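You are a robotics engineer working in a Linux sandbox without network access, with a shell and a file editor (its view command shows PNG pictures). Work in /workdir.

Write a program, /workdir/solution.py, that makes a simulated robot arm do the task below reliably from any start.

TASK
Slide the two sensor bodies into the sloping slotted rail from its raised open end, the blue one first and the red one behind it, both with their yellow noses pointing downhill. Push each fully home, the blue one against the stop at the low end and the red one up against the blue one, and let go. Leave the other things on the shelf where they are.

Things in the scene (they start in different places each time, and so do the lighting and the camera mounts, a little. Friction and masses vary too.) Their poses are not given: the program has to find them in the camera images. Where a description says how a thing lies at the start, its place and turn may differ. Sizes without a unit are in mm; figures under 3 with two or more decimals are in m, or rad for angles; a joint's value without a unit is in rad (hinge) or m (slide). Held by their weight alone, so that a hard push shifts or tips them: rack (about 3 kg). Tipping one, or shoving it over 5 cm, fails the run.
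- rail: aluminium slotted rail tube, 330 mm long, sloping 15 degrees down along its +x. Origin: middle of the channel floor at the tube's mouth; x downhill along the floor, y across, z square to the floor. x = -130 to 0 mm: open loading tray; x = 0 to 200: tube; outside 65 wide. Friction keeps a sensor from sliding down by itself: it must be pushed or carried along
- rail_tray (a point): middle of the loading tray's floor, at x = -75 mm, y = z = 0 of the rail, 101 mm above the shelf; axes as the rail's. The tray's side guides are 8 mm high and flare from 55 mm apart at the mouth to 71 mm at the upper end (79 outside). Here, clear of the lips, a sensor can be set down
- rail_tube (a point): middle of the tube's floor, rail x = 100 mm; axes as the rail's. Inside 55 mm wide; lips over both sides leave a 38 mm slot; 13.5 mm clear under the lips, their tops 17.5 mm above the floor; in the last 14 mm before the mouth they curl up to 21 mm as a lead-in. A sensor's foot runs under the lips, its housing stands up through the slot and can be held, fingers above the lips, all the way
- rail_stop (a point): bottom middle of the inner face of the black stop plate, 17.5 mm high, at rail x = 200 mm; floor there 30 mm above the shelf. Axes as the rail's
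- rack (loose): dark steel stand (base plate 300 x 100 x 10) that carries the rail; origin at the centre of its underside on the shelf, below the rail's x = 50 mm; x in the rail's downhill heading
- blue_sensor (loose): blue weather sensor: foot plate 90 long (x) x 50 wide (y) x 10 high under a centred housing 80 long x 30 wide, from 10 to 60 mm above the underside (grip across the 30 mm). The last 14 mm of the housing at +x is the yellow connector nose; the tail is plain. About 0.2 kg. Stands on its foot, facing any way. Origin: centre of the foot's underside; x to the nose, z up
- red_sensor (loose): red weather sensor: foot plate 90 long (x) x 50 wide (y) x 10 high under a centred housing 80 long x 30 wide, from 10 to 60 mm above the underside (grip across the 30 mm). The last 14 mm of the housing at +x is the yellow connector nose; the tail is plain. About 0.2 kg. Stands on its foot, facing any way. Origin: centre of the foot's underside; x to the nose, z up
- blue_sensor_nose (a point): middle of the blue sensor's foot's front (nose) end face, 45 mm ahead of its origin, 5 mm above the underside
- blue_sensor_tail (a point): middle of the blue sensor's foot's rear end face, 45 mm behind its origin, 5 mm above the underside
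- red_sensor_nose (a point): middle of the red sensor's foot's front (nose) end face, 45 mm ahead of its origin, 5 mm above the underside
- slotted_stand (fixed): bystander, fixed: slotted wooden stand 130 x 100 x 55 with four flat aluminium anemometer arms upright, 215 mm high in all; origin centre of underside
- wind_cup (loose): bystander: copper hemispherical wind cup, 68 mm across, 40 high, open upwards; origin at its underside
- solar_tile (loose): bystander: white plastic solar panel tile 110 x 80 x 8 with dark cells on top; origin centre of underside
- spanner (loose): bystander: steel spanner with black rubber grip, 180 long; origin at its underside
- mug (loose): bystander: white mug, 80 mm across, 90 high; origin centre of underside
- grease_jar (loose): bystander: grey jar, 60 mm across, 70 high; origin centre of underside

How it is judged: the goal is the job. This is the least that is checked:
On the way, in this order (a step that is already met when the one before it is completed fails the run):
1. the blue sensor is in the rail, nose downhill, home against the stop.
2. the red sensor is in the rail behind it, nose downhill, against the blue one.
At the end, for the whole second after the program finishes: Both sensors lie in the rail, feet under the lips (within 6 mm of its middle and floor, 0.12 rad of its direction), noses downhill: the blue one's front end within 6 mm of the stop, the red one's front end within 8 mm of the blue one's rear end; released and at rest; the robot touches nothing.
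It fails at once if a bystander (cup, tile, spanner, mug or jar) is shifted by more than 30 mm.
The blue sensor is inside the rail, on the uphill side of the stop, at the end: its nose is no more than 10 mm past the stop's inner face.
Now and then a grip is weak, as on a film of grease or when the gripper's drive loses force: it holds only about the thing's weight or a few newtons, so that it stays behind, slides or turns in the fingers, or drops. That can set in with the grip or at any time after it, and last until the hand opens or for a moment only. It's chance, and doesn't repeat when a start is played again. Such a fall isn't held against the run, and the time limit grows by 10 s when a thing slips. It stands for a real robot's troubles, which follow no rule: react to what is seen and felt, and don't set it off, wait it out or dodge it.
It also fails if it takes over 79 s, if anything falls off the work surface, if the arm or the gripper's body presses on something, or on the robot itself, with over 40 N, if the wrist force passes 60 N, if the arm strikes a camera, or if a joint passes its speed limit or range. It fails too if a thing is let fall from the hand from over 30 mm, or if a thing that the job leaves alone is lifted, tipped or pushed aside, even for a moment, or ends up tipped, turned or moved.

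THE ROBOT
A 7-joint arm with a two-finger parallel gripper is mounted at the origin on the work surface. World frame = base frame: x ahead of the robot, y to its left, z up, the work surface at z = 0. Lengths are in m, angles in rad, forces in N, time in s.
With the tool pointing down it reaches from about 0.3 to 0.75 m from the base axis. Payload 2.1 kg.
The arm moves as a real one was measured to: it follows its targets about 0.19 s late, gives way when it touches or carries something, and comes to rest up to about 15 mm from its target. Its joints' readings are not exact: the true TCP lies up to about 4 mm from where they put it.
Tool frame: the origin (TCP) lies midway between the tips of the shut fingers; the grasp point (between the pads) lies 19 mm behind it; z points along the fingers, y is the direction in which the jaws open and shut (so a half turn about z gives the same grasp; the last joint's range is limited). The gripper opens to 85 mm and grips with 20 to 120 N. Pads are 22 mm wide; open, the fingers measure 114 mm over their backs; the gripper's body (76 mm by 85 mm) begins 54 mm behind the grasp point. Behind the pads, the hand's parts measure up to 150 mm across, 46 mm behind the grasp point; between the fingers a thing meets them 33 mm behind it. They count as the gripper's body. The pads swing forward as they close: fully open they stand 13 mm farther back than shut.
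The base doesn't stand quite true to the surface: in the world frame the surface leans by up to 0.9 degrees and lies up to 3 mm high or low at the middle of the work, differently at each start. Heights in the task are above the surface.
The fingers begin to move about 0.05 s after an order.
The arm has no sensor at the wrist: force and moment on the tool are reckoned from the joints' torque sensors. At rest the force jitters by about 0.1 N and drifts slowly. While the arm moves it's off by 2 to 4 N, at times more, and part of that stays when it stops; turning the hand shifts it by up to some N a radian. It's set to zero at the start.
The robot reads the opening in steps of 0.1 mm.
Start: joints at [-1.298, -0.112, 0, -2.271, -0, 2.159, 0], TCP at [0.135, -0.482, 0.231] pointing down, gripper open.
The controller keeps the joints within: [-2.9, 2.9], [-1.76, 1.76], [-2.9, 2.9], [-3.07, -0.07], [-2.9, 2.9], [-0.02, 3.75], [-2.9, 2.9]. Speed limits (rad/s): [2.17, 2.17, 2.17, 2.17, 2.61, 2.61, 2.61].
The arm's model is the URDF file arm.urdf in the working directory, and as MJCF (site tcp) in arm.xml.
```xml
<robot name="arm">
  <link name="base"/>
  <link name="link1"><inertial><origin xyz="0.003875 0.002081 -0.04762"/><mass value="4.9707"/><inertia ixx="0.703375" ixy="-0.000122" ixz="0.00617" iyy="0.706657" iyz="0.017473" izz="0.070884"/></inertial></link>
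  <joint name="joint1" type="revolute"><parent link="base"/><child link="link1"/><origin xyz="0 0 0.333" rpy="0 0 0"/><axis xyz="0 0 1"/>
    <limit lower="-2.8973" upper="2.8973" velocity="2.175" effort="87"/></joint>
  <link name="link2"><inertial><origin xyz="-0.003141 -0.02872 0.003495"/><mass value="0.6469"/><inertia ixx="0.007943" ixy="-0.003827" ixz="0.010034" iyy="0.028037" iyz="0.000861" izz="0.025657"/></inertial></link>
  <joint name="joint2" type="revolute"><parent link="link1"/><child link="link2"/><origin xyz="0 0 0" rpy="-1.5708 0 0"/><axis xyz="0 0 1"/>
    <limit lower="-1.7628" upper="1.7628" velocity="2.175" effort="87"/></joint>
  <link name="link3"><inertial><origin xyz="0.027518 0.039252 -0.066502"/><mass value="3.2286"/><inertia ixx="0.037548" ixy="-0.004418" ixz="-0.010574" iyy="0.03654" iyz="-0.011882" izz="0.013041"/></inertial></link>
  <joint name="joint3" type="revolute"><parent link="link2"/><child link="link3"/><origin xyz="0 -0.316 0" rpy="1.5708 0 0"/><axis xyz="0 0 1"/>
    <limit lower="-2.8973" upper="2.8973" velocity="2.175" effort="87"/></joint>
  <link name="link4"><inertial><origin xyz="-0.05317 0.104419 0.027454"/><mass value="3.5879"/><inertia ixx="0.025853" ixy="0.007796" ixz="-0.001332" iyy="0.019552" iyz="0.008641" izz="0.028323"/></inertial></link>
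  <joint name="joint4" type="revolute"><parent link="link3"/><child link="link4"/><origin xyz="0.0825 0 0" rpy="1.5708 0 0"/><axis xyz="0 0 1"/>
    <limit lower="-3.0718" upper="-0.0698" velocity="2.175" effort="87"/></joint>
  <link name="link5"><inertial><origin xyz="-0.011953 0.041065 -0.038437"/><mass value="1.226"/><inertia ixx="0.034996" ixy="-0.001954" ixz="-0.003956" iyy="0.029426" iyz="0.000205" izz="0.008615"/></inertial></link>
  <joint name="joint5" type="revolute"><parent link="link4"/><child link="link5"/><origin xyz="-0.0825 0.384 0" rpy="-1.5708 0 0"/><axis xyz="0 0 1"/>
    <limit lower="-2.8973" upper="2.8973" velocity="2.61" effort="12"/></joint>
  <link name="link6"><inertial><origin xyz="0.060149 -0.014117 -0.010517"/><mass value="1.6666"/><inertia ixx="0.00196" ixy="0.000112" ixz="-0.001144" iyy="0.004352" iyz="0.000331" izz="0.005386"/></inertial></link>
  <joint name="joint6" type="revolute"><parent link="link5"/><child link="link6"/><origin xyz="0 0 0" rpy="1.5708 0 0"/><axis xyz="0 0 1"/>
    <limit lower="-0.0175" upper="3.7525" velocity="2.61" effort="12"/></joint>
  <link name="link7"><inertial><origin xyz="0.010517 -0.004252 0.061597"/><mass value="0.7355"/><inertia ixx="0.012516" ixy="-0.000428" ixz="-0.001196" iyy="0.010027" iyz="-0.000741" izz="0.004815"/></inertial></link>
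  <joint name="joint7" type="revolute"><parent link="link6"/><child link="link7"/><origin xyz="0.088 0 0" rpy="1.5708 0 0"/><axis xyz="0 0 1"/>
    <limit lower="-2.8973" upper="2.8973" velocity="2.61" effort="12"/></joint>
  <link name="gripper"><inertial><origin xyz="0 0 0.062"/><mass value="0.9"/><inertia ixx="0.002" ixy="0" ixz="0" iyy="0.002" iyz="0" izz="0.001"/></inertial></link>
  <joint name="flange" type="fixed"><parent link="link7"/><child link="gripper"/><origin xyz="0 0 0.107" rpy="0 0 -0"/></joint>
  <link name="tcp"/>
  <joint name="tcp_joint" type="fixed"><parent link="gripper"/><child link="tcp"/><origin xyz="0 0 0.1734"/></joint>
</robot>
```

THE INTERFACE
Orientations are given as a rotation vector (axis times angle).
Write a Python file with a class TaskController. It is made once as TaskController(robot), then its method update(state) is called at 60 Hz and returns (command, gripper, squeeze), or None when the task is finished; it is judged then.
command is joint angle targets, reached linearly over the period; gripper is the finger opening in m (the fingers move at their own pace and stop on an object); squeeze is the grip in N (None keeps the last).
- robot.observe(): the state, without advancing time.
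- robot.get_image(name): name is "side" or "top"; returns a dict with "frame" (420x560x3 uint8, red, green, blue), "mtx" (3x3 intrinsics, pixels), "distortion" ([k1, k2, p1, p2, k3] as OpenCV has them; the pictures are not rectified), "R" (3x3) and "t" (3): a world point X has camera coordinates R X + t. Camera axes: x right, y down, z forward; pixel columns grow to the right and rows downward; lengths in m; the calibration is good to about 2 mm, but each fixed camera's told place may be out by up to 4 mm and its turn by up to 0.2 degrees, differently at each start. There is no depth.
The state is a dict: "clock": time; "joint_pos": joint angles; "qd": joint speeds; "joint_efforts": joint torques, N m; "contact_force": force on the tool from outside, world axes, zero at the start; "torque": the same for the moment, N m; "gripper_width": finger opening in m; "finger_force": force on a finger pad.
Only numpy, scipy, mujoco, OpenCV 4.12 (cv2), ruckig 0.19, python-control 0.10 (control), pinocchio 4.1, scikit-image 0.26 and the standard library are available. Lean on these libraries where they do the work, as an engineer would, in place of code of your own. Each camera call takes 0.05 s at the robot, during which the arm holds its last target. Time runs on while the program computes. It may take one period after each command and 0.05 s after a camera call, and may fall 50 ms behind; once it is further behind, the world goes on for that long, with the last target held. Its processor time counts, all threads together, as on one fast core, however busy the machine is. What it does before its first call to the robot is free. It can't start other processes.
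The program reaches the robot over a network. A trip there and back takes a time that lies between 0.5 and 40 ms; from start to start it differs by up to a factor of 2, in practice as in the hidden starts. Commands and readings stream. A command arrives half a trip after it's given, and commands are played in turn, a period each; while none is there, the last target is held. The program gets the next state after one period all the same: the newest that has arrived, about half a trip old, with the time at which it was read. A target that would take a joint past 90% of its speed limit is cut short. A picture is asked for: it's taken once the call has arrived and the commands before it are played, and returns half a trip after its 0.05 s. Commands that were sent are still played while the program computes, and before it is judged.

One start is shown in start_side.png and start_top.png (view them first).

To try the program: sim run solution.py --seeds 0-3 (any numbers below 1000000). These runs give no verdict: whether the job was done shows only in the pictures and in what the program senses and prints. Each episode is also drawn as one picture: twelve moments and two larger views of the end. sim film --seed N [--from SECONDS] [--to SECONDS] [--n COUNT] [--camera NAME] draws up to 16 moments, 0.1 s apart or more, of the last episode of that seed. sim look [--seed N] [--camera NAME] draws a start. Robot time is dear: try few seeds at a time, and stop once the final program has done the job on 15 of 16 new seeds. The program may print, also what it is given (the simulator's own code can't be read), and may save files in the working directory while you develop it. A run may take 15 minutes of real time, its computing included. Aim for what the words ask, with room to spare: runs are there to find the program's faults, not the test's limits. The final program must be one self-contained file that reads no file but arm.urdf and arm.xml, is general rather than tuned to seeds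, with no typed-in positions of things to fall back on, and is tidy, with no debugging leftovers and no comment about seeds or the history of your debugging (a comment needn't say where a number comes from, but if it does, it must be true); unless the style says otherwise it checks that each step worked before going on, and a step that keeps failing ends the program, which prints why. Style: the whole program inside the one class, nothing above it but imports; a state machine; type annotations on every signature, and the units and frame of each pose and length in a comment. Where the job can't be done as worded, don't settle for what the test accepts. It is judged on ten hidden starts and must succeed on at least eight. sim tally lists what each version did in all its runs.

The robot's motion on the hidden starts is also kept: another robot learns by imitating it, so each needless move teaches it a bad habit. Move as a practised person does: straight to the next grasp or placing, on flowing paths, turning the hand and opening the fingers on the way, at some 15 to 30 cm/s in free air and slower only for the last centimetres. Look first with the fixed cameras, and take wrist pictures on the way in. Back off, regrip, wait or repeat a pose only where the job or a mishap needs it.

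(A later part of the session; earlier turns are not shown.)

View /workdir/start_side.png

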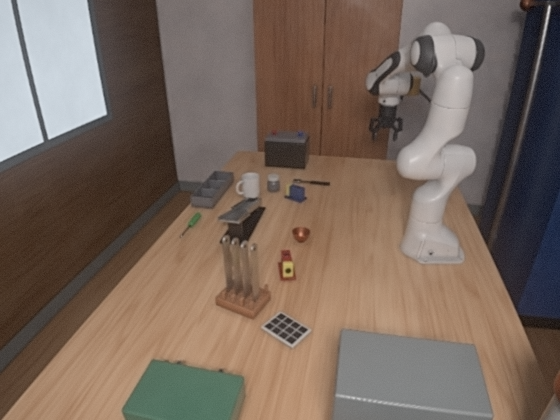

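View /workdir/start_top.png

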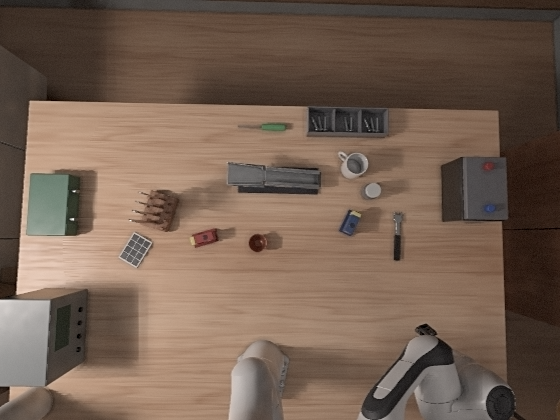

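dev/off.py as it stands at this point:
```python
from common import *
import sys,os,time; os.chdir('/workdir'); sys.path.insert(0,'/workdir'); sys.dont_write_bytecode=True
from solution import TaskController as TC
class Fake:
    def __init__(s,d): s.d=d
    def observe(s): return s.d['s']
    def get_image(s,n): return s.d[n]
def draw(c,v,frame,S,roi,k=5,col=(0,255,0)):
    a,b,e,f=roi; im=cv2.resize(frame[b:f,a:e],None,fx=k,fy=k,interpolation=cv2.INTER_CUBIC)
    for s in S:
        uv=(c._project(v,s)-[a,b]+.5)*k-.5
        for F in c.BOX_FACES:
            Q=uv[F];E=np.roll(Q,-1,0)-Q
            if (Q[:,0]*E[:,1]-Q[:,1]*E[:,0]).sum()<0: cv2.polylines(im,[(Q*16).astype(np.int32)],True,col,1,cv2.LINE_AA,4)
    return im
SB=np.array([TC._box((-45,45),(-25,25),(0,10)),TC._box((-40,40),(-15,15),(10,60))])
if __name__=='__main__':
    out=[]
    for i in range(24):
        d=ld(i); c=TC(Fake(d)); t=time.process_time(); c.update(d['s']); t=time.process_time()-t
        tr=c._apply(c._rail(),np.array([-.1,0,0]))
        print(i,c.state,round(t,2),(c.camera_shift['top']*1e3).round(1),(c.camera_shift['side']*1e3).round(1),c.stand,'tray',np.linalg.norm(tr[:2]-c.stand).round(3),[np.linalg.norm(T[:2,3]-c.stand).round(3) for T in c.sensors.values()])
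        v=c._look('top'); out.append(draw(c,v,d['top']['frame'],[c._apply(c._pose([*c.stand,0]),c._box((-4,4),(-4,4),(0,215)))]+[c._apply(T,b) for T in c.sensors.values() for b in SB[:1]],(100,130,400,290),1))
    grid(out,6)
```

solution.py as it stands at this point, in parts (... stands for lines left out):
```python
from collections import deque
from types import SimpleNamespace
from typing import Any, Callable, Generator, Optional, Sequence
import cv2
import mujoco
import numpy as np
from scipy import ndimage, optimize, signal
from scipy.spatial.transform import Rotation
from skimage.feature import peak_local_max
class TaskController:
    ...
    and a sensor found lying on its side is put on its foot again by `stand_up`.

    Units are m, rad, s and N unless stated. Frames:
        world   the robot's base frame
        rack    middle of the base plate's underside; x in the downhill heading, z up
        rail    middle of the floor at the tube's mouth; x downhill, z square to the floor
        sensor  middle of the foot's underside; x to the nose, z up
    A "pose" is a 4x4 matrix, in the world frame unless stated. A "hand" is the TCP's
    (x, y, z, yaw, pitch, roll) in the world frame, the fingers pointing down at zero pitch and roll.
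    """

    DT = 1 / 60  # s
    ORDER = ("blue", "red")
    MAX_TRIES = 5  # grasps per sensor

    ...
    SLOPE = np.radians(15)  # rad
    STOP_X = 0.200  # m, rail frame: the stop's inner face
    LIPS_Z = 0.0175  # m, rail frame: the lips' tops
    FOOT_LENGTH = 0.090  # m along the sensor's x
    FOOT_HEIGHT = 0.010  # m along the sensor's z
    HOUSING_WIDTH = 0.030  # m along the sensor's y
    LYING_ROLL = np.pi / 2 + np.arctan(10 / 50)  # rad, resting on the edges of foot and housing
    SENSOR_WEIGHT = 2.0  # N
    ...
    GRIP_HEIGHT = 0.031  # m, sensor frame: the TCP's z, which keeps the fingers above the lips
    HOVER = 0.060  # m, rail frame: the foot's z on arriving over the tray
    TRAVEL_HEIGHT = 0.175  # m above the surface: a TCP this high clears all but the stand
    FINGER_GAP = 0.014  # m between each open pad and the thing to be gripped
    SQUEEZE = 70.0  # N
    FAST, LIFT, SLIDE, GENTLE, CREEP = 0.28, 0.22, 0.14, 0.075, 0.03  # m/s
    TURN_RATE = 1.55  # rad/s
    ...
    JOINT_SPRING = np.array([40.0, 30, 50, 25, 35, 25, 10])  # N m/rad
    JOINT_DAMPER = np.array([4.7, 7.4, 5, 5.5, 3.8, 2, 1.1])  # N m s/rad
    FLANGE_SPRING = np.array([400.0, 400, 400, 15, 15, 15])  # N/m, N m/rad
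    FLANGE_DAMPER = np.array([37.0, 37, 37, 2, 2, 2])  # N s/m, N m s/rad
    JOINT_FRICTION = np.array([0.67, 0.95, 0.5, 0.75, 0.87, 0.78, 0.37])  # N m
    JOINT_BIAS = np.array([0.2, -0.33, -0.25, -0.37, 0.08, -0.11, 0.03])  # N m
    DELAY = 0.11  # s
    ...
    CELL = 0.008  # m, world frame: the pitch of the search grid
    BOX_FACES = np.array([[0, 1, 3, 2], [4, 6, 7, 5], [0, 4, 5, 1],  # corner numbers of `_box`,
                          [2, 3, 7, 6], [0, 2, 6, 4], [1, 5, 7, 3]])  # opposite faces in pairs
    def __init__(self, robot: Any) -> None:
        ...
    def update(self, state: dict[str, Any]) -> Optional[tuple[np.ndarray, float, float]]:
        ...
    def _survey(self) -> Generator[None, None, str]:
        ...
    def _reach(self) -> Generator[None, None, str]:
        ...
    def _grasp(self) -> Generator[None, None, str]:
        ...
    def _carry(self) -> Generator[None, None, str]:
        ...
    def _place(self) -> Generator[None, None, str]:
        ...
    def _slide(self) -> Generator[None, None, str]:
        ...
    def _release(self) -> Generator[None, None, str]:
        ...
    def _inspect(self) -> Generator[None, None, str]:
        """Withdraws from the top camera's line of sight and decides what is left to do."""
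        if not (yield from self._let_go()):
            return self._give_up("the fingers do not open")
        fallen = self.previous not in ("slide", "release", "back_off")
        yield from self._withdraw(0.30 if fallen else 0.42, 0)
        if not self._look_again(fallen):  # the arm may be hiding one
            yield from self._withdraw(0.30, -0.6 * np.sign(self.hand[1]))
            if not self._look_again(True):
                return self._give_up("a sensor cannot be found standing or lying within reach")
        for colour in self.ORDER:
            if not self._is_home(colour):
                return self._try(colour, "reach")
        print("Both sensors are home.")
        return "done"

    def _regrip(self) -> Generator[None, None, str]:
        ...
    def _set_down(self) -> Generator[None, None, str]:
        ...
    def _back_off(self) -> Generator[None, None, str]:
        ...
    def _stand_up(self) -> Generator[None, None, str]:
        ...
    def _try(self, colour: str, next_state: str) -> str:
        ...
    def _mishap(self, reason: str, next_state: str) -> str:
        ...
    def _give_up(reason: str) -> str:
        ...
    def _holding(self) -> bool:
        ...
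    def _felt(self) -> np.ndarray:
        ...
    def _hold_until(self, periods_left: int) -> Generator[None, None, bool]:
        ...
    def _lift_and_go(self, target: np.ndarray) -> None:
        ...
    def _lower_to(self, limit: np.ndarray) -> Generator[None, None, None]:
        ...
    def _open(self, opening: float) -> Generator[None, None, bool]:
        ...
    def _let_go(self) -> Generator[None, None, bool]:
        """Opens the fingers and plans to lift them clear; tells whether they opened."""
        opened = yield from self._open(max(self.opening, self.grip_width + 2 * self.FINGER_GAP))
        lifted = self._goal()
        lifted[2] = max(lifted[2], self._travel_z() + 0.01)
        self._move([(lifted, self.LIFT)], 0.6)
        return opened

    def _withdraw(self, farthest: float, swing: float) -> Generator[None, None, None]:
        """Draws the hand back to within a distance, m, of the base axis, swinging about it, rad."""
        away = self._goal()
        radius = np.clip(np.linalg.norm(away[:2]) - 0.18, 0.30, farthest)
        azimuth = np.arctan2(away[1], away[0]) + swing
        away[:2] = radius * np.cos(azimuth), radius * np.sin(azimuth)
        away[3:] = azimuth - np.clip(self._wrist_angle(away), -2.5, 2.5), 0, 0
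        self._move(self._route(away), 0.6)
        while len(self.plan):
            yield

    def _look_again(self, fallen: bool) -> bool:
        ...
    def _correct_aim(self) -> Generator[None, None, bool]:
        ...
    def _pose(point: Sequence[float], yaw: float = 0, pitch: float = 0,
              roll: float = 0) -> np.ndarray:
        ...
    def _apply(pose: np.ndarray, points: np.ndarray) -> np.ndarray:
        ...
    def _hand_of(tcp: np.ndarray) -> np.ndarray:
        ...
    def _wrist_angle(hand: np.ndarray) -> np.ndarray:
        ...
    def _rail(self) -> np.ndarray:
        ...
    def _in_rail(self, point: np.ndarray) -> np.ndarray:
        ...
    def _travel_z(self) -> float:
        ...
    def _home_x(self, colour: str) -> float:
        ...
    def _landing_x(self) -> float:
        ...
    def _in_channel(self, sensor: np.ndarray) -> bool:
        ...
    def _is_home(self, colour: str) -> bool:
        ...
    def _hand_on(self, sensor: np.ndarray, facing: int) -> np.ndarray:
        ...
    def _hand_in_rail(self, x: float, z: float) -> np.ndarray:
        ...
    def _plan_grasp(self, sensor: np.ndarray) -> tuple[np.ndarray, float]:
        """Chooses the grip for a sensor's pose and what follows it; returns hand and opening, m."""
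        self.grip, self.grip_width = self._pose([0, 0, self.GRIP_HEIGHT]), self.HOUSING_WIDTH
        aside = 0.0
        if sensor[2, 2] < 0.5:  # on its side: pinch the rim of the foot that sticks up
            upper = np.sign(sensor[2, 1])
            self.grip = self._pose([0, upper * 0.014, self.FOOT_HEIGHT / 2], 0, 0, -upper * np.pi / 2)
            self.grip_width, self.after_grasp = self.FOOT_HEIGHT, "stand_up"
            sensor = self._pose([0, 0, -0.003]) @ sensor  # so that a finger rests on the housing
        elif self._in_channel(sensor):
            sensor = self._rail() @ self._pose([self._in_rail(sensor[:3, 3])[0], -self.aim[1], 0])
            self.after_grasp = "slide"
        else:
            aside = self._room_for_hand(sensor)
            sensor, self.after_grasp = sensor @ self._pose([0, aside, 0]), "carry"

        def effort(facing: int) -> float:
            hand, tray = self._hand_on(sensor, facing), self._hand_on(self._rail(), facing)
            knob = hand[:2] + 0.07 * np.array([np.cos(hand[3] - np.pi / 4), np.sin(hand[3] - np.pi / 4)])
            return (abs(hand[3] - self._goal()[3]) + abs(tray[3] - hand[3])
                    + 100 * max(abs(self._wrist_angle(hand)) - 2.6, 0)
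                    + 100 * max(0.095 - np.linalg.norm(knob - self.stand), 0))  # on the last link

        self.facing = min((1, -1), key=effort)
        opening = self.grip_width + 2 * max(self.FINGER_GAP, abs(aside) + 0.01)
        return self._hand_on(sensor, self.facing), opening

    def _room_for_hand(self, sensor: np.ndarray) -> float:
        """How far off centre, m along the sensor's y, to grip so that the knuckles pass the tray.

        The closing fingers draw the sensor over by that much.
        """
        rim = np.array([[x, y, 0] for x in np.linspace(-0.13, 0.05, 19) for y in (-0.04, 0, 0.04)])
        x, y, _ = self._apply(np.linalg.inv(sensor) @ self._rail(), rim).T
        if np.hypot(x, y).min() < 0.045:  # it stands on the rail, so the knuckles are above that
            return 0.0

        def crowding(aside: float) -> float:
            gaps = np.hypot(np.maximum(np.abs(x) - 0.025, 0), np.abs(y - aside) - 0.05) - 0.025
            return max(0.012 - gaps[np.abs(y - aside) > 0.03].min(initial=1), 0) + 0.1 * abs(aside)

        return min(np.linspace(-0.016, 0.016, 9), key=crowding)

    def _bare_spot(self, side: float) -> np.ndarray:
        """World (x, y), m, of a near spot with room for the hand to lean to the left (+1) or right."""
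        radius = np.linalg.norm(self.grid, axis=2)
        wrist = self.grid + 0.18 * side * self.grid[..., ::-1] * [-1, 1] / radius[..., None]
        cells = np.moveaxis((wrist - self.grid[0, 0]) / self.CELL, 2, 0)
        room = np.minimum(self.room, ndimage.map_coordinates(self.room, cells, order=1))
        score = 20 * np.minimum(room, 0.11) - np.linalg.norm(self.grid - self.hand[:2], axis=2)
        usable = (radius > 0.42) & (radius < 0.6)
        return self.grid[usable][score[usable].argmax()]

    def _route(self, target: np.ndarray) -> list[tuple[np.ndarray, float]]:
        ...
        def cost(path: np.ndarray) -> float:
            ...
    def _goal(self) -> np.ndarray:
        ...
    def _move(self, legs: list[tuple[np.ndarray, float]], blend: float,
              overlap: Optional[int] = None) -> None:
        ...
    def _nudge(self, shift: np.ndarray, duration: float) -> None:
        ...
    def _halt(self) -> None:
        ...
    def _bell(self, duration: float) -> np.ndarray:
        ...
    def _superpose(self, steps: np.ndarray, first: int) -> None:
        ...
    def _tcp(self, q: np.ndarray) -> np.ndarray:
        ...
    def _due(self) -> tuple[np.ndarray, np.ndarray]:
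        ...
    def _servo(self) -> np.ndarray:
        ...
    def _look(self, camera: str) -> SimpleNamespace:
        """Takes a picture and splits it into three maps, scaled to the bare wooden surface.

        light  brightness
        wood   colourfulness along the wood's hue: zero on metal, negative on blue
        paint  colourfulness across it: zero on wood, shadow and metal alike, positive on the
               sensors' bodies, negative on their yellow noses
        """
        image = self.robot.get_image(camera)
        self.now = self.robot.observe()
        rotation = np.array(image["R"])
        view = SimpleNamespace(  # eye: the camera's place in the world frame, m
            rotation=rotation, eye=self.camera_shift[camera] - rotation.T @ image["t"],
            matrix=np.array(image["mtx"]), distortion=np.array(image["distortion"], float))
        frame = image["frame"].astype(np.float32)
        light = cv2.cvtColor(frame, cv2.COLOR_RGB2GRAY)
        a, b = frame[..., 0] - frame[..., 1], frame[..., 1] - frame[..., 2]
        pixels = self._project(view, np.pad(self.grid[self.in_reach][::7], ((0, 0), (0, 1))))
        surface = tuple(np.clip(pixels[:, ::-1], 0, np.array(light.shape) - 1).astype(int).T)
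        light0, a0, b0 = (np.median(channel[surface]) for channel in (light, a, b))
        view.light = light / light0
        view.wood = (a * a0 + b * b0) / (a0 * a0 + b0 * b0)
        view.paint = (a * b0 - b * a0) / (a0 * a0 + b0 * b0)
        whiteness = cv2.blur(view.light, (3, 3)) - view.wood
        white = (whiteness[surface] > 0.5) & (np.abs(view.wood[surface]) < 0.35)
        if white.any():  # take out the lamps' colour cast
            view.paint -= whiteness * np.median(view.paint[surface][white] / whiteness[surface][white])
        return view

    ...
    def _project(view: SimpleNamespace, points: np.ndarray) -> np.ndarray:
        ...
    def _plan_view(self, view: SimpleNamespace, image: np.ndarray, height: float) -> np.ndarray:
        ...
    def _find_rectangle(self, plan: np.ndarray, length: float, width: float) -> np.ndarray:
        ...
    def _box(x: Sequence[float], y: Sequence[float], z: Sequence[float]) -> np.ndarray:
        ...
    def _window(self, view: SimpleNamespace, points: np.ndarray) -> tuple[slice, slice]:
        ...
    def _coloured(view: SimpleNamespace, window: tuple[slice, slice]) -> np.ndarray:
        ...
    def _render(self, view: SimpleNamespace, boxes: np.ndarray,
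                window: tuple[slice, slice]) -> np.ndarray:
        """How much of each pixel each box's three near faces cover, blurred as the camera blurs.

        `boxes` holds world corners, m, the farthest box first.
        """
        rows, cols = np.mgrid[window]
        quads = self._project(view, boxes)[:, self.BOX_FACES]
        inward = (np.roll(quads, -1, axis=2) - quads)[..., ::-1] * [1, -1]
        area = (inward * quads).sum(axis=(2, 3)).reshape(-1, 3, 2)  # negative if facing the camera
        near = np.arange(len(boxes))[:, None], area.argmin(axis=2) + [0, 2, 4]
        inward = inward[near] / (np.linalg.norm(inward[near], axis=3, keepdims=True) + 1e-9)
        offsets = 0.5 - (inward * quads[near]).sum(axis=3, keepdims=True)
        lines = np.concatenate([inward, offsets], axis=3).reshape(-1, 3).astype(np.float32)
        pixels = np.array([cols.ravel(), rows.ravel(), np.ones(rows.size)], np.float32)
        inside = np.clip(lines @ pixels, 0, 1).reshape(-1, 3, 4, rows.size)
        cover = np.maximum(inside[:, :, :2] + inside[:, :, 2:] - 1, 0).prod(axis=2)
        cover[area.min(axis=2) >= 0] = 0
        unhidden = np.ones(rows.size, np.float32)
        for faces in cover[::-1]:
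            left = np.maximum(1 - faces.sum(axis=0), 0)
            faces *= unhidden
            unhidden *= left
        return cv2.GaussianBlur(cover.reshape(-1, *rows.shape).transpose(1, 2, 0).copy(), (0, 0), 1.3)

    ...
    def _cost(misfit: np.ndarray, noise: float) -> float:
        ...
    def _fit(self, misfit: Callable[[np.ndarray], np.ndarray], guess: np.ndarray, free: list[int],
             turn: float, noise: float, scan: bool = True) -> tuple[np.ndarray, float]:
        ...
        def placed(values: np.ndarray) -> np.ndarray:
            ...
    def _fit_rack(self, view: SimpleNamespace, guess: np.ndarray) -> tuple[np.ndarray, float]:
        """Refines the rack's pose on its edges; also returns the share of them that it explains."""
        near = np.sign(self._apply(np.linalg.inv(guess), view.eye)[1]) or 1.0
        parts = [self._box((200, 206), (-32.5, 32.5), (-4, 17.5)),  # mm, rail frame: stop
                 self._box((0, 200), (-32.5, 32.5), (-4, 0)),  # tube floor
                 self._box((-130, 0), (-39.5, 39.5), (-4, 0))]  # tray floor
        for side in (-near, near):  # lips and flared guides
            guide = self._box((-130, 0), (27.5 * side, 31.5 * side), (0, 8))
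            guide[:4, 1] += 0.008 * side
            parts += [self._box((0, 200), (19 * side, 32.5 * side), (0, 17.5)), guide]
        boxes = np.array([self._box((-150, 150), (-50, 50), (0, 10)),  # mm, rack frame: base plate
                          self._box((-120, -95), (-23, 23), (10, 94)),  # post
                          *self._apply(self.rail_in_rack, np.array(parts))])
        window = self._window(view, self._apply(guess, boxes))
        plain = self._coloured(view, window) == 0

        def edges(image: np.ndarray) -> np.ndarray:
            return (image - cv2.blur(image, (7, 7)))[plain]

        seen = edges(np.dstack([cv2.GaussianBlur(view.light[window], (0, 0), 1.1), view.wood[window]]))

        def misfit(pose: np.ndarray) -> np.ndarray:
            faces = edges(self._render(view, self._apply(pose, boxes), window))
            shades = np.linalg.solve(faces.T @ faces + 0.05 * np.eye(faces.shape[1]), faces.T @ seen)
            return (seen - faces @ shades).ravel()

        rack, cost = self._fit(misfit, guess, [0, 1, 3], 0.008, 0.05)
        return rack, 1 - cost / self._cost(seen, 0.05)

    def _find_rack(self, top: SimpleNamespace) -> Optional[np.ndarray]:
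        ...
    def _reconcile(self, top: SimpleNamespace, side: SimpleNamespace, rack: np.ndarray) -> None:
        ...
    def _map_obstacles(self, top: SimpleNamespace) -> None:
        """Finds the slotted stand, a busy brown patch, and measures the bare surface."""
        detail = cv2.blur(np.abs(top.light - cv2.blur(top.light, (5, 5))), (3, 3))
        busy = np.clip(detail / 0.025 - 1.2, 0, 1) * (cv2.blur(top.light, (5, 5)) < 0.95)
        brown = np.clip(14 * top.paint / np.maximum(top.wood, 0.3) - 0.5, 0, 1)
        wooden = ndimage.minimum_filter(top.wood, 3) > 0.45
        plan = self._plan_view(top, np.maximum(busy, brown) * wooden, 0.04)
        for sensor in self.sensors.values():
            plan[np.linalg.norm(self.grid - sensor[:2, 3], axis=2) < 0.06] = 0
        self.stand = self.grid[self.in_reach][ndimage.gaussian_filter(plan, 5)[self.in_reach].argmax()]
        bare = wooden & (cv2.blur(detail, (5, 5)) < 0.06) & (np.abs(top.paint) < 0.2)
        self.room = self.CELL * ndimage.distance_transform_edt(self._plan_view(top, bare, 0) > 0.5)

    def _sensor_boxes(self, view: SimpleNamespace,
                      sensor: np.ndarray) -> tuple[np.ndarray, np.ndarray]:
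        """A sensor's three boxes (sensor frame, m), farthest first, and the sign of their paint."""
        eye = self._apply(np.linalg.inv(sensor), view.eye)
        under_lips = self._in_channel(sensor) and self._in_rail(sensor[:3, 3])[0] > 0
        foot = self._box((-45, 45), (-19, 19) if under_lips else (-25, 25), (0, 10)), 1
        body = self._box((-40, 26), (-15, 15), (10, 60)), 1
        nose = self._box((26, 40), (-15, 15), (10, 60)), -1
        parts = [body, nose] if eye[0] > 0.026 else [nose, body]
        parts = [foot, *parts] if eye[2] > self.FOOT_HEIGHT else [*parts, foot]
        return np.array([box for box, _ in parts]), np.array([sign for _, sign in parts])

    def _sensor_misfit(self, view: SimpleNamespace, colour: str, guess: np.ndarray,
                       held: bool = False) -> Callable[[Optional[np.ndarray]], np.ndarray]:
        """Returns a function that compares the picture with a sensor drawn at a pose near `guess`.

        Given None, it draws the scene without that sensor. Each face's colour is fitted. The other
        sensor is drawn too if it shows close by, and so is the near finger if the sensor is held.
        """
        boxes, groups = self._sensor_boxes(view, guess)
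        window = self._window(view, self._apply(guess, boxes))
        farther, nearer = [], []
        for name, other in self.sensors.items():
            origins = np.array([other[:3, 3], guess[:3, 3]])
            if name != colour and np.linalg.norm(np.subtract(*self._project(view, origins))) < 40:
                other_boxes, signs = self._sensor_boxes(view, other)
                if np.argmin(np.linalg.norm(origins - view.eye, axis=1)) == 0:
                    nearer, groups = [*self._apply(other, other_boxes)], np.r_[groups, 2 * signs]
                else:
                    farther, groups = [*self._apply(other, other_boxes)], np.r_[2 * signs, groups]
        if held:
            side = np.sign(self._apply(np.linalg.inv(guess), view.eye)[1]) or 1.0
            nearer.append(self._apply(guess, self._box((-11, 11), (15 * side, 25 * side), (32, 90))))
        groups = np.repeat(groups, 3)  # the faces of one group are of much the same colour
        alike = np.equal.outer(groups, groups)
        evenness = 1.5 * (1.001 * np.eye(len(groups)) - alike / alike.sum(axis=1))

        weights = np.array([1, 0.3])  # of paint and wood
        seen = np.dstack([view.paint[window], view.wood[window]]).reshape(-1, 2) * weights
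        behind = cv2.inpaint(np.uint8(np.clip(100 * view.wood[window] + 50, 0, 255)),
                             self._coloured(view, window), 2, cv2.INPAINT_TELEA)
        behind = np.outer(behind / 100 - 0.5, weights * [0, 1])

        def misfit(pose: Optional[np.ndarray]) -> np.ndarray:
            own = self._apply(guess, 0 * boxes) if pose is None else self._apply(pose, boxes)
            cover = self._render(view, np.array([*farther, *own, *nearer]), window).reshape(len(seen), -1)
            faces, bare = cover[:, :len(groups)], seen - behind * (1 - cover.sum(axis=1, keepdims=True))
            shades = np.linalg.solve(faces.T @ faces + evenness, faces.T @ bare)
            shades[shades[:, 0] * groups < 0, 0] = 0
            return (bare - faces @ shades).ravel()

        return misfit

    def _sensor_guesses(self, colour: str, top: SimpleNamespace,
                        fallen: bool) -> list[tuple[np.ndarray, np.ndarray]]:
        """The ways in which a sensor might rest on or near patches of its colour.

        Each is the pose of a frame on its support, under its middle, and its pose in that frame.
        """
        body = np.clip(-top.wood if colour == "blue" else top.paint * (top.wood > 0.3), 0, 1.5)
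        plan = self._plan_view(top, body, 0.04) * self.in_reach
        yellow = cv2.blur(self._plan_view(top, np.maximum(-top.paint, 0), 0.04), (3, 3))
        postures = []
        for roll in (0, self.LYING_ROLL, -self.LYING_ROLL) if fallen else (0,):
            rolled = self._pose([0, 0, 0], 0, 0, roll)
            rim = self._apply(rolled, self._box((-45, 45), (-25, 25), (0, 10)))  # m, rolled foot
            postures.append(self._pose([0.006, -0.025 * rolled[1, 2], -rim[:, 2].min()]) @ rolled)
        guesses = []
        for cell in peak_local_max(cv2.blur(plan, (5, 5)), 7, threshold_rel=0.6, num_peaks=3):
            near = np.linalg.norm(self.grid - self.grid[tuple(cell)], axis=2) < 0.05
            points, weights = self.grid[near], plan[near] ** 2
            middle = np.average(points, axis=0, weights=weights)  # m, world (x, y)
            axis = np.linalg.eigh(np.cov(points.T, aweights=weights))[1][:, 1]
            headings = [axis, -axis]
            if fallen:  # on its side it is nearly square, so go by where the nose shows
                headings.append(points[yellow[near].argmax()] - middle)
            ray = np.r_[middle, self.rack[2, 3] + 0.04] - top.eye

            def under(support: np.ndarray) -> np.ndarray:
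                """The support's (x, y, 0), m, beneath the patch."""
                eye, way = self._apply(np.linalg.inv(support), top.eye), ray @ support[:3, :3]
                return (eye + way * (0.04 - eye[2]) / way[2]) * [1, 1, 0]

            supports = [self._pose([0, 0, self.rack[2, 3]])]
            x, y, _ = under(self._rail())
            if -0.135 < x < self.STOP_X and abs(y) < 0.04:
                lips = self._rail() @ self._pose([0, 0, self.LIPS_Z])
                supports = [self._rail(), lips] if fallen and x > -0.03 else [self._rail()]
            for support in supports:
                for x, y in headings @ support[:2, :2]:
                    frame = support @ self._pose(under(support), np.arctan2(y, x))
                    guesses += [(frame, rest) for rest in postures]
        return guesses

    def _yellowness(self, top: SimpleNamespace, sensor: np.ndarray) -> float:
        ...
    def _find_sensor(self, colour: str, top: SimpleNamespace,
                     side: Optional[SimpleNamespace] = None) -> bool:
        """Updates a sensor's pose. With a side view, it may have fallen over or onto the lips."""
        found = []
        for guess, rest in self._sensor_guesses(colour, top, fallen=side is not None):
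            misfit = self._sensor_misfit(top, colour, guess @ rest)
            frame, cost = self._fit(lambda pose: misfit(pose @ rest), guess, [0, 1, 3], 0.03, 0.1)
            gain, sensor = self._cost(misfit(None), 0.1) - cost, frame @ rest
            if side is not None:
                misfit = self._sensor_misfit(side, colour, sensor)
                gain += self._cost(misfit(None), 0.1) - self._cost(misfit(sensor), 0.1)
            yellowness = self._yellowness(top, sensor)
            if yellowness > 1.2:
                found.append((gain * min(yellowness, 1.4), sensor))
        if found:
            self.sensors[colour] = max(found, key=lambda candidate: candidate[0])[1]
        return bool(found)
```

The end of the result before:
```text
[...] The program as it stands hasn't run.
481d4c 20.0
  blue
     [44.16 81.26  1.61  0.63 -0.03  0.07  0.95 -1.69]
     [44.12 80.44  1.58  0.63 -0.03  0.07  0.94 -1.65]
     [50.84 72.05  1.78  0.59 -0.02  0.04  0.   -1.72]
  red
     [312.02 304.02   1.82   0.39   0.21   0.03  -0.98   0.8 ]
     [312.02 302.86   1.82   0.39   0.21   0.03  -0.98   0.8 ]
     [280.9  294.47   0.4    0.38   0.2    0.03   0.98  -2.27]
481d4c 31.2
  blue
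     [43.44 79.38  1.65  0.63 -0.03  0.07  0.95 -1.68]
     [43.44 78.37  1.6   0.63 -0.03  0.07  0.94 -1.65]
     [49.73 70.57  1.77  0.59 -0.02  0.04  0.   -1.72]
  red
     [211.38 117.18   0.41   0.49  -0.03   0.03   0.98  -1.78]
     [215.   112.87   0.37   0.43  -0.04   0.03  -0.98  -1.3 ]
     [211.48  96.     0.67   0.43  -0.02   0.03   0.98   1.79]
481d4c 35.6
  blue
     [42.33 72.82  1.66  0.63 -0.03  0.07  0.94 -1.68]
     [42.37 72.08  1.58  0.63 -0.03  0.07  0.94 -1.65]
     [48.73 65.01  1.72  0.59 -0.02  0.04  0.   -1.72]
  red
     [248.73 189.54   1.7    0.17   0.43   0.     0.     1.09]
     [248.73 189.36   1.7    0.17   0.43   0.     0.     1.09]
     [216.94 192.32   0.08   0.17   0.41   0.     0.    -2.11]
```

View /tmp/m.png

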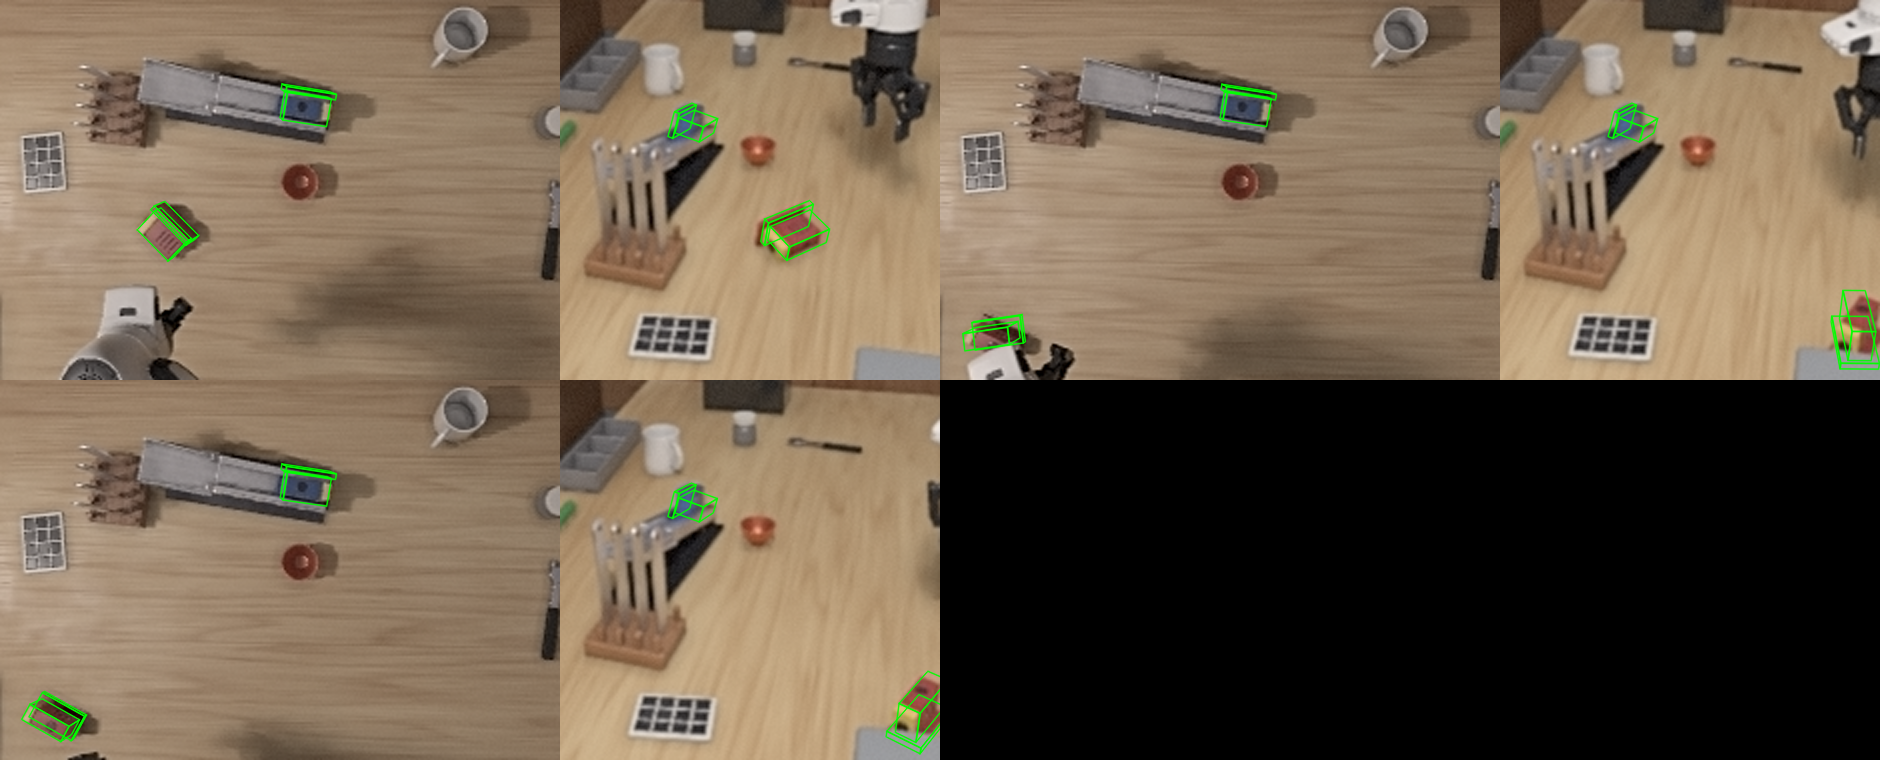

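```bash
cd /workdir/dev && cat > post.py <<'EOF'
from off import *
import glob
for f in sorted(glob.glob('data/run_*.pkl'),key=os.path.getmtime)[-10:]:
    D=pickle.load(open(f,'rb'))
    if 'shift' not in D: continue
    ims=[I for I in D['ims'] if I['state']=='inspect']
    for a,b in zip(ims,ims[1:]):
        if (a['name'],b['name'])!=('top','side'): continue
        c=TC(Fake({'s':a['s'],'top':a['im'],'side':b['im']})); c.camera_shift=D['shift']; c.rack=D['rack']; top,side=c._look('top'),c._look('side')
        for n in c.ORDER: c._find_sensor(n,top)
        for n in c.ORDER:
            best={}
            for g,rest in c._sensor_guesses(n,top,True):
                m=c._sensor_misfit(top,n,g@rest); fr,co=c._fit(lambda p:m(p@rest),g,[0,1,3],.03,.1); T=fr@rest; ms=c._sensor_misfit(side,n,T)
                gt,gs=c._cost(m(None),.1)-co,c._cost(ms(None),.1)-c._cost(ms(T),.1)
                k='lie' if T[2,2]<.5 else 'lips' if abs(c._in_rail(T[:3,3])[2]-.0175)<1e-3 else 'up'
                if c._yellowness(top,T)>1.2 and gt+gs>sum(best.get(k,(0,0))[:2]): best[k]=(gt,gs,*c._in_rail(T[:3,3])[:2])
            u=best.get('up',(1,1,0,0))
            print(f[9:15],round(a['t0'],1),n,np.round(u[2:],2),{k:np.round([v[0]/u[0],v[1]/u[1],(v[0]+v[1])/(u[0]+u[1])],2).tolist() for k,v in best.items() if k!='up'})
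EOF
OMP_NUM_THREADS=1 python post.py
```

```text
7a3e4d 7.6 blue [-0.38 -0.09] {'lie': [0.9, 0.66, 0.76]}
7a3e4d 7.6 red [ 0.26 -0.25] {'lie': [0.92, 1.33, 0.94]}
7a3e4d 28.0 blue [0.15 0.  ] {'lie': [0.93, 0.6, 0.92], 'lips': [1.01, 1.08, 1.01]}
7a3e4d 28.0 red [0.06 0.  ] {'lips': [1.01, 0.67, 0.87]}
d6f1e4 22.8 blue [0.15 0.  ] {'lie': [0.85, 1.37, 0.89], 'lips': [1.0, 0.76, 0.98]}
d6f1e4 22.8 red [ 0.06 -0.  ] {'lips': [1.0, 0.64, 0.84]}
0b137b 23.2 blue [0.15 0.  ] {'lie': [0.87, 1.97, 0.91], 'lips': [1.01, 1.06, 1.01]}
0b137b 23.2 red [0.06 0.  ] {'lips': [1.0, 0.55, 0.76]}
9bb0b3 22.6 blue [0.15 0.  ] {'lie': [0.94, 0.53, 0.92], 'lips': [1.01, 0.81, 1.0]}
9bb0b3 22.6 red [ 0.06 -0.  ] {'lie': [0.78, 0.59, 0.69], 'lips': [1.01, 0.68, 0.86]}
01f2fa 11.4 blue [0.15 0.  ] {'lie': [0.84, 0.77, 0.8], 'lips': [1.0, 0.78, 0.86]}
01f2fa 11.4 red [-0.2  -0.26] {'lie': [0.94, 0.61, 0.69]}
01f2fa 18.5 blue [0.15 0.  ] {'lie': [0.83, 0.77, 0.79], 'lips': [1.0, 0.79, 0.86]}
01f2fa 18.5 red [-0.1  -0.16] {'lie': [0.96, 0.84, 0.87]}
01f2fa 31.8 blue [ 0.15 -0.  ] {'lie': [0.93, 0.84, 0.92], 'lips': [0.95, 0.58, 0.9]}
01f2fa 31.8 red [0.06 0.  ] {'lie': [0.87, 0.61, 0.72], 'lips': [1.01, 0.74, 0.86]}
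bca854 11.3 blue [-0.2  -0.37] {'lie': [0.92, 0.47, 0.54]}
bca854 11.3 red [ 0.34 -0.15] {'lie': [0.95, 0.79, 0.9]}
bca854 32.1 blue [0.15 0.  ] {'lie': [0.91, 0.89, 0.9], 'lips': [1.01, 0.81, 0.96]}
bca854 32.1 red [0.06 0.  ] {'lie': [0.85, 0.71, 0.78], 'lips': [1.01, 0.77, 0.89]}
1c1e9d 9.9 blue [ 0.29 -0.17] {'lie': [1.31, 1.13, 1.21]}
1c1e9d 9.9 red [-0.08 -0.21] {'lie': [0.93, 0.16, 0.61]}
1c1e9d 20.5 blue [ 0.53 -0.32] {'lie': [0.9, 0.84, 0.88]}
1c1e9d 20.5 red [-0.08 -0.21] {'lie': [0.93, 0.15, 0.62]}
1c1e9d 41.5 blue [0.15 0.  ] {'lie': [0.91, 0.65, 0.87], 'lips': [1.0, 0.64, 0.95]}
1c1e9d 41.5 red [0.06 0.  ] {'lips': [1.01, 0.72, 0.86], 'lie': [0.91, 0.65, 0.78]}
43f9c9 9.8 blue [0.16 0.  ] {'lie': [0.88, 0.71, 0.8], 'lips': [1.0, 0.8, 0.91]}
43f9c9 9.8 red [-0.07 -0.13] {'lie': [0.93, 0.81, 0.85]}
481d4c 20.0 blue [0.15 0.  ] {'lie': [0.87, 1.13, 1.02], 'lips': [1.0, 0.84, 0.9]}
481d4c 20.0 red [-0.04 -0.26] {'lie': [1.2, 1.76, 1.42]}
481d4c 31.2 blue [0.15 0.  ] {'lie': [0.87, 1.12, 1.02], 'lips': [1.0, 0.84, 0.9]}
481d4c 31.2 red [-0.2  -0.47] {'lie': [0.91, 0.88, 0.9]}
481d4c 35.6 blue [0.15 0.  ] {'lie': [0.87, 1.12, 1.01], 'lips': [1.0, 0.83, 0.9]}
481d4c 35.6 red [-0.2  -0.48] {'lie': [0.88, 0.63, 0.77]}
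```

```bash
cd /workdir && python - <<'EOF'
s=open('solution.py').read()
def rep(a,b):
    global s
    assert s.count(a)==1,(s.count(a),a)
    s=s.replace(a,b)
rep('''        fallen = self.previous not in ("slide", "release", "back_off")
        yield from self._withdraw(0.30 if fallen else 0.42, 0)
        if not self._look_again(fallen):  # the arm may be hiding one
            yield from self._withdraw(0.30, -0.6 * np.sign(self.hand[1]))
            if not self._look_again(True):''','''        fallen = self.previous not in ("slide", "release", "back_off", "set_down")
        near_base = np.linalg.norm(self.hand[:2]) < 0.52
        yield from self._withdraw(0.30 if fallen else 0.42, swing=fallen and near_base)
        if not self._look_again(fallen):  # the arm may be hiding one
            yield from self._withdraw(0.30, swing=True)
            if not self._look_again(fallen=True):''')
rep('''    def _withdraw(self, farthest: float, swing: float) -> Generator[None, None, None]:
        """Draws the hand back to within a distance, m, of the base axis, swinging about it, rad."""''','''    def _withdraw(self, farthest: float, swing: bool) -> Generator[None, None, None]:
        """Draws the hand back to within a distance, m, of the base axis, and aside if asked."""''')
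rep("azimuth = np.arctan2(away[1], away[0]) + swing","azimuth = np.arctan2(away[1], away[0]) - swing * np.copysign(0.6, away[1])")
rep('''                found.append((gain * min(yellowness, 1.4), sensor))''','''                odds = 1.08 if self._in_channel(sensor) else 1  # it seldom lands on top of the lips
                found.append((gain * odds * min(yellowness, 1.4), sensor))''')
# line lengths
rep('''    A "pose" is a 4x4 matrix, in the world frame unless stated. A "hand" is the TCP's
    (x, y, z, yaw, pitch, roll) in the world frame, the fingers pointing down at zero pitch and roll.''','''    A "pose" is a 4x4 matrix, in the world frame unless stated. A "hand" is the TCP's (x, y, z, yaw,
    pitch, roll) in the world frame, the fingers pointing down at zero pitch and roll.''')
rep('''            self.grip = self._pose([0, upper * 0.014, self.FOOT_HEIGHT / 2], 0, 0, -upper * np.pi / 2)''','''            rim = [0, upper * 0.014, self.FOOT_HEIGHT / 2]  # m, sensor frame
            self.grip = self._pose(rim, roll=-upper * np.pi / 2)''')
rep('''            knob = hand[:2] + 0.07 * np.array([np.cos(hand[3] - np.pi / 4), np.sin(hand[3] - np.pi / 4)])
''','''            # m, world (x, y) of the knob that sticks out of the arm's last link
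            knob = self._apply(self._pose(hand[:3], hand[3]), np.array([0.05, -0.05, 0]))[:2]
''')
rep('''np.linalg.norm(knob - self.stand), 0))  # on the last link''','''np.linalg.norm(knob - self.stand), 0))''')
rep('''        rim = np.array([[x, y, 0] for x in np.linspace(-0.13, 0.05, 19) for y in (-0.04, 0, 0.04)])
        x, y, _ = self._apply(np.linalg.inv(sensor) @ self._rail(), rim).T''','''        tray = np.array([[x, y, 0] for x in np.linspace(-0.13, 0.05, 19) for y in (-0.04, 0, 0.04)])
        x, y, _ = self._apply(np.linalg.inv(sensor) @ self._rail(), tray).T  # m, sensor frame''')
rep('''"""World (x, y), m, of a near spot with room for the hand to lean to the left (+1) or right."""''','''"""World (x, y), m, of a near spot with room for the hand to lean left (+1) or right."""''')
rep('''            view.paint -= whiteness * np.median(view.paint[surface][white] / whiteness[surface][white])''','''            cast = np.median(view.paint[surface][white] / whiteness[surface][white])
            view.paint -= cast * whiteness''')
rep('''        return cv2.GaussianBlur(cover.reshape(-1, *rows.shape).transpose(1, 2, 0).copy(), (0, 0), 1.3)''','''        layers = cover.reshape(-1, *rows.shape).transpose(1, 2, 0).copy()
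        return cv2.GaussianBlur(layers, (0, 0), 1.3)''')
rep('''        seen = edges(np.dstack([cv2.GaussianBlur(view.light[window], (0, 0), 1.1), view.wood[window]]))''','''        light = cv2.GaussianBlur(view.light[window], (0, 0), 1.1)
        seen = edges(np.dstack([light, view.wood[window]]))''')
rep('''            shades = np.linalg.solve(faces.T @ faces + 0.05 * np.eye(faces.shape[1]), faces.T @ seen)''','''            damping = 0.05 * np.eye(faces.shape[1])
            shades = np.linalg.solve(faces.T @ faces + damping, faces.T @ seen)''')
rep('''        self.stand = self.grid[self.in_reach][ndimage.gaussian_filter(plan, 5)[self.in_reach].argmax()]''','''        likeness = ndimage.gaussian_filter(plan, 5)[self.in_reach]
        self.stand = self.grid[self.in_reach][likeness.argmax()]''')
rep('''            nearer.append(self._apply(guess, self._box((-11, 11), (15 * side, 25 * side), (32, 90))))''','''            finger = self._box((-11, 11), (15 * side, 25 * side), (32, 90))  # mm, sensor frame
            nearer.append(self._apply(guess, finger))''')
rep('''            cover = self._render(view, np.array([*farther, *own, *nearer]), window).reshape(len(seen), -1)
            faces, bare = cover[:, :len(groups)], seen - behind * (1 - cover.sum(axis=1, keepdims=True))''','''            cover = self._render(view, np.array([*farther, *own, *nearer]), window)
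            cover = cover.reshape(len(seen), -1)
            faces = cover[:, :len(groups)]
            bare = seen - behind * (1 - cover.sum(axis=1, keepdims=True))''')
rep('''        foot = self._box((-45, 45), (-19, 19) if under_lips else (-25, 25), (0, 10)), 1''','''        foot = self._box((-45, 45), (-19, 19) if under_lips else (-25, 25), (0, 10)), 1  # mm''')
rep('''            ray = np.r_[middle, self.rack[2, 3] + 0.04] - top.eye
''','''            ray = np.r_[middle, self.rack[2, 3] + 0.04] - top.eye  # m, world frame
''')
rep('''        away = self._goal()
        radius = np.clip''','''        away = self._goal()  # a hand
        radius = np.clip''')
rep('''        near_base = np.linalg.norm(self.hand[:2]) < 0.52
''','''        near_base = np.linalg.norm(self.hand[:2]) < 0.52  # m: no room to draw back far enough
''')
open('solution.py','w').write(s)
EOF
awk 'length>100{print FILENAME":"FNR": "length}' solution.py; python -m pyflakes solution.py 2>/dev/null; python - <<'EOF'
import ast
t=ast.parse(open('/workdir/solution.py').read())
print([type(n).__name__ for n in t.body])
for n in ast.walk(t):
    if isinstance(n,ast.FunctionDef):
        if n.returns is None or any(a.annotation is None and a.arg!='self' for a in n.args.args): print('missing',n.name)
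src=open('/workdir/solution.py').read()
import re
for n in ast.walk(t):
    if isinstance(n,ast.FunctionDef) and len(re.findall(r'\b'+n.name+r'\b',src))<2: print('unused',n.name)
for c in set(re.findall(r'\b[A-Z][A-Z_]{2,}\b',src)):
    if len(re.findall(r'\b'+c+r'\b',src))<2: print('once',c)
EOF
cd dev; OMP_NUM_THREADS=1 python det.py | cut -c1-150 | head -14
```

```text
['ImportFrom', 'ImportFrom', 'ImportFrom', 'Import', 'Import', 'Import', 'ImportFrom', 'ImportFrom', 'ImportFrom', 'ClassDef']
unused __init__
unused update
once INTER_LINEAR
once TM_CCORR
once INPAINT_TELEA
once MORPH_ELLIPSE
rack [(153, 0.54), (151, 0.56), (155, 0.56), (121, 0.78), (197, 0.79), (2, 0.79)]
rackmargin [(151, 0.18), (168, 0.21), (132, 0.22), (165, 0.39), (9, 0.4), (175, 0.42)]
bgain [(190, 31.74), (120, 32.17), (149, 38.71), (142, 149.24), (1, 149.62), (189, 156.53)]
bnose [(155, 1.32), (186, 1.34), (147, 1.47), (174, 2.58), (187, 2.78), (154, 2.89)]
bratio [(190, 0.35), (100, 0.53), (154, 0.63), (186, 0.93), (128, 0.94), (133, 0.94)]
bothernose [(142, -0.56), (194, -0.26), (189, -0.25), (168, 0.98), (174, 0.99), (191, 1.04)]
bn [(0, 2.0), (1, 2.0), (2, 2.0), (197, 2.0), (198, 2.0), (199, 2.0)]
rgain [(169, 101.31), (165, 114.23), (158, 119.83), (157, 311.59), (187, 329.42), (154, 344.57)]
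rnose [(185, 1.49), (188, 1.49), (186, 1.5), (178, 2.57), (130, 2.8), (154, 2.87)]
rratio [(0, 0.75), (130, 0.79), (18, 0.8), (115, 0.97), (141, 0.97), (186, 0.98)]
rothernose [(173, -0.33), (164, -0.05), (19, 0.1), (168, 1.03), (138, 1.03), (121, 1.08)]
rn [(3, 2.0), (2, 2.0), (5, 2.0), (194, 4.0), (193, 4.0), (199, 4.0)]
t [(9, 0.3), (173, 0.31), (190, 0.31), (16, 0.57), (134, 0.58), (0, 0.61)]
[[  4.      0.      0.016]
```

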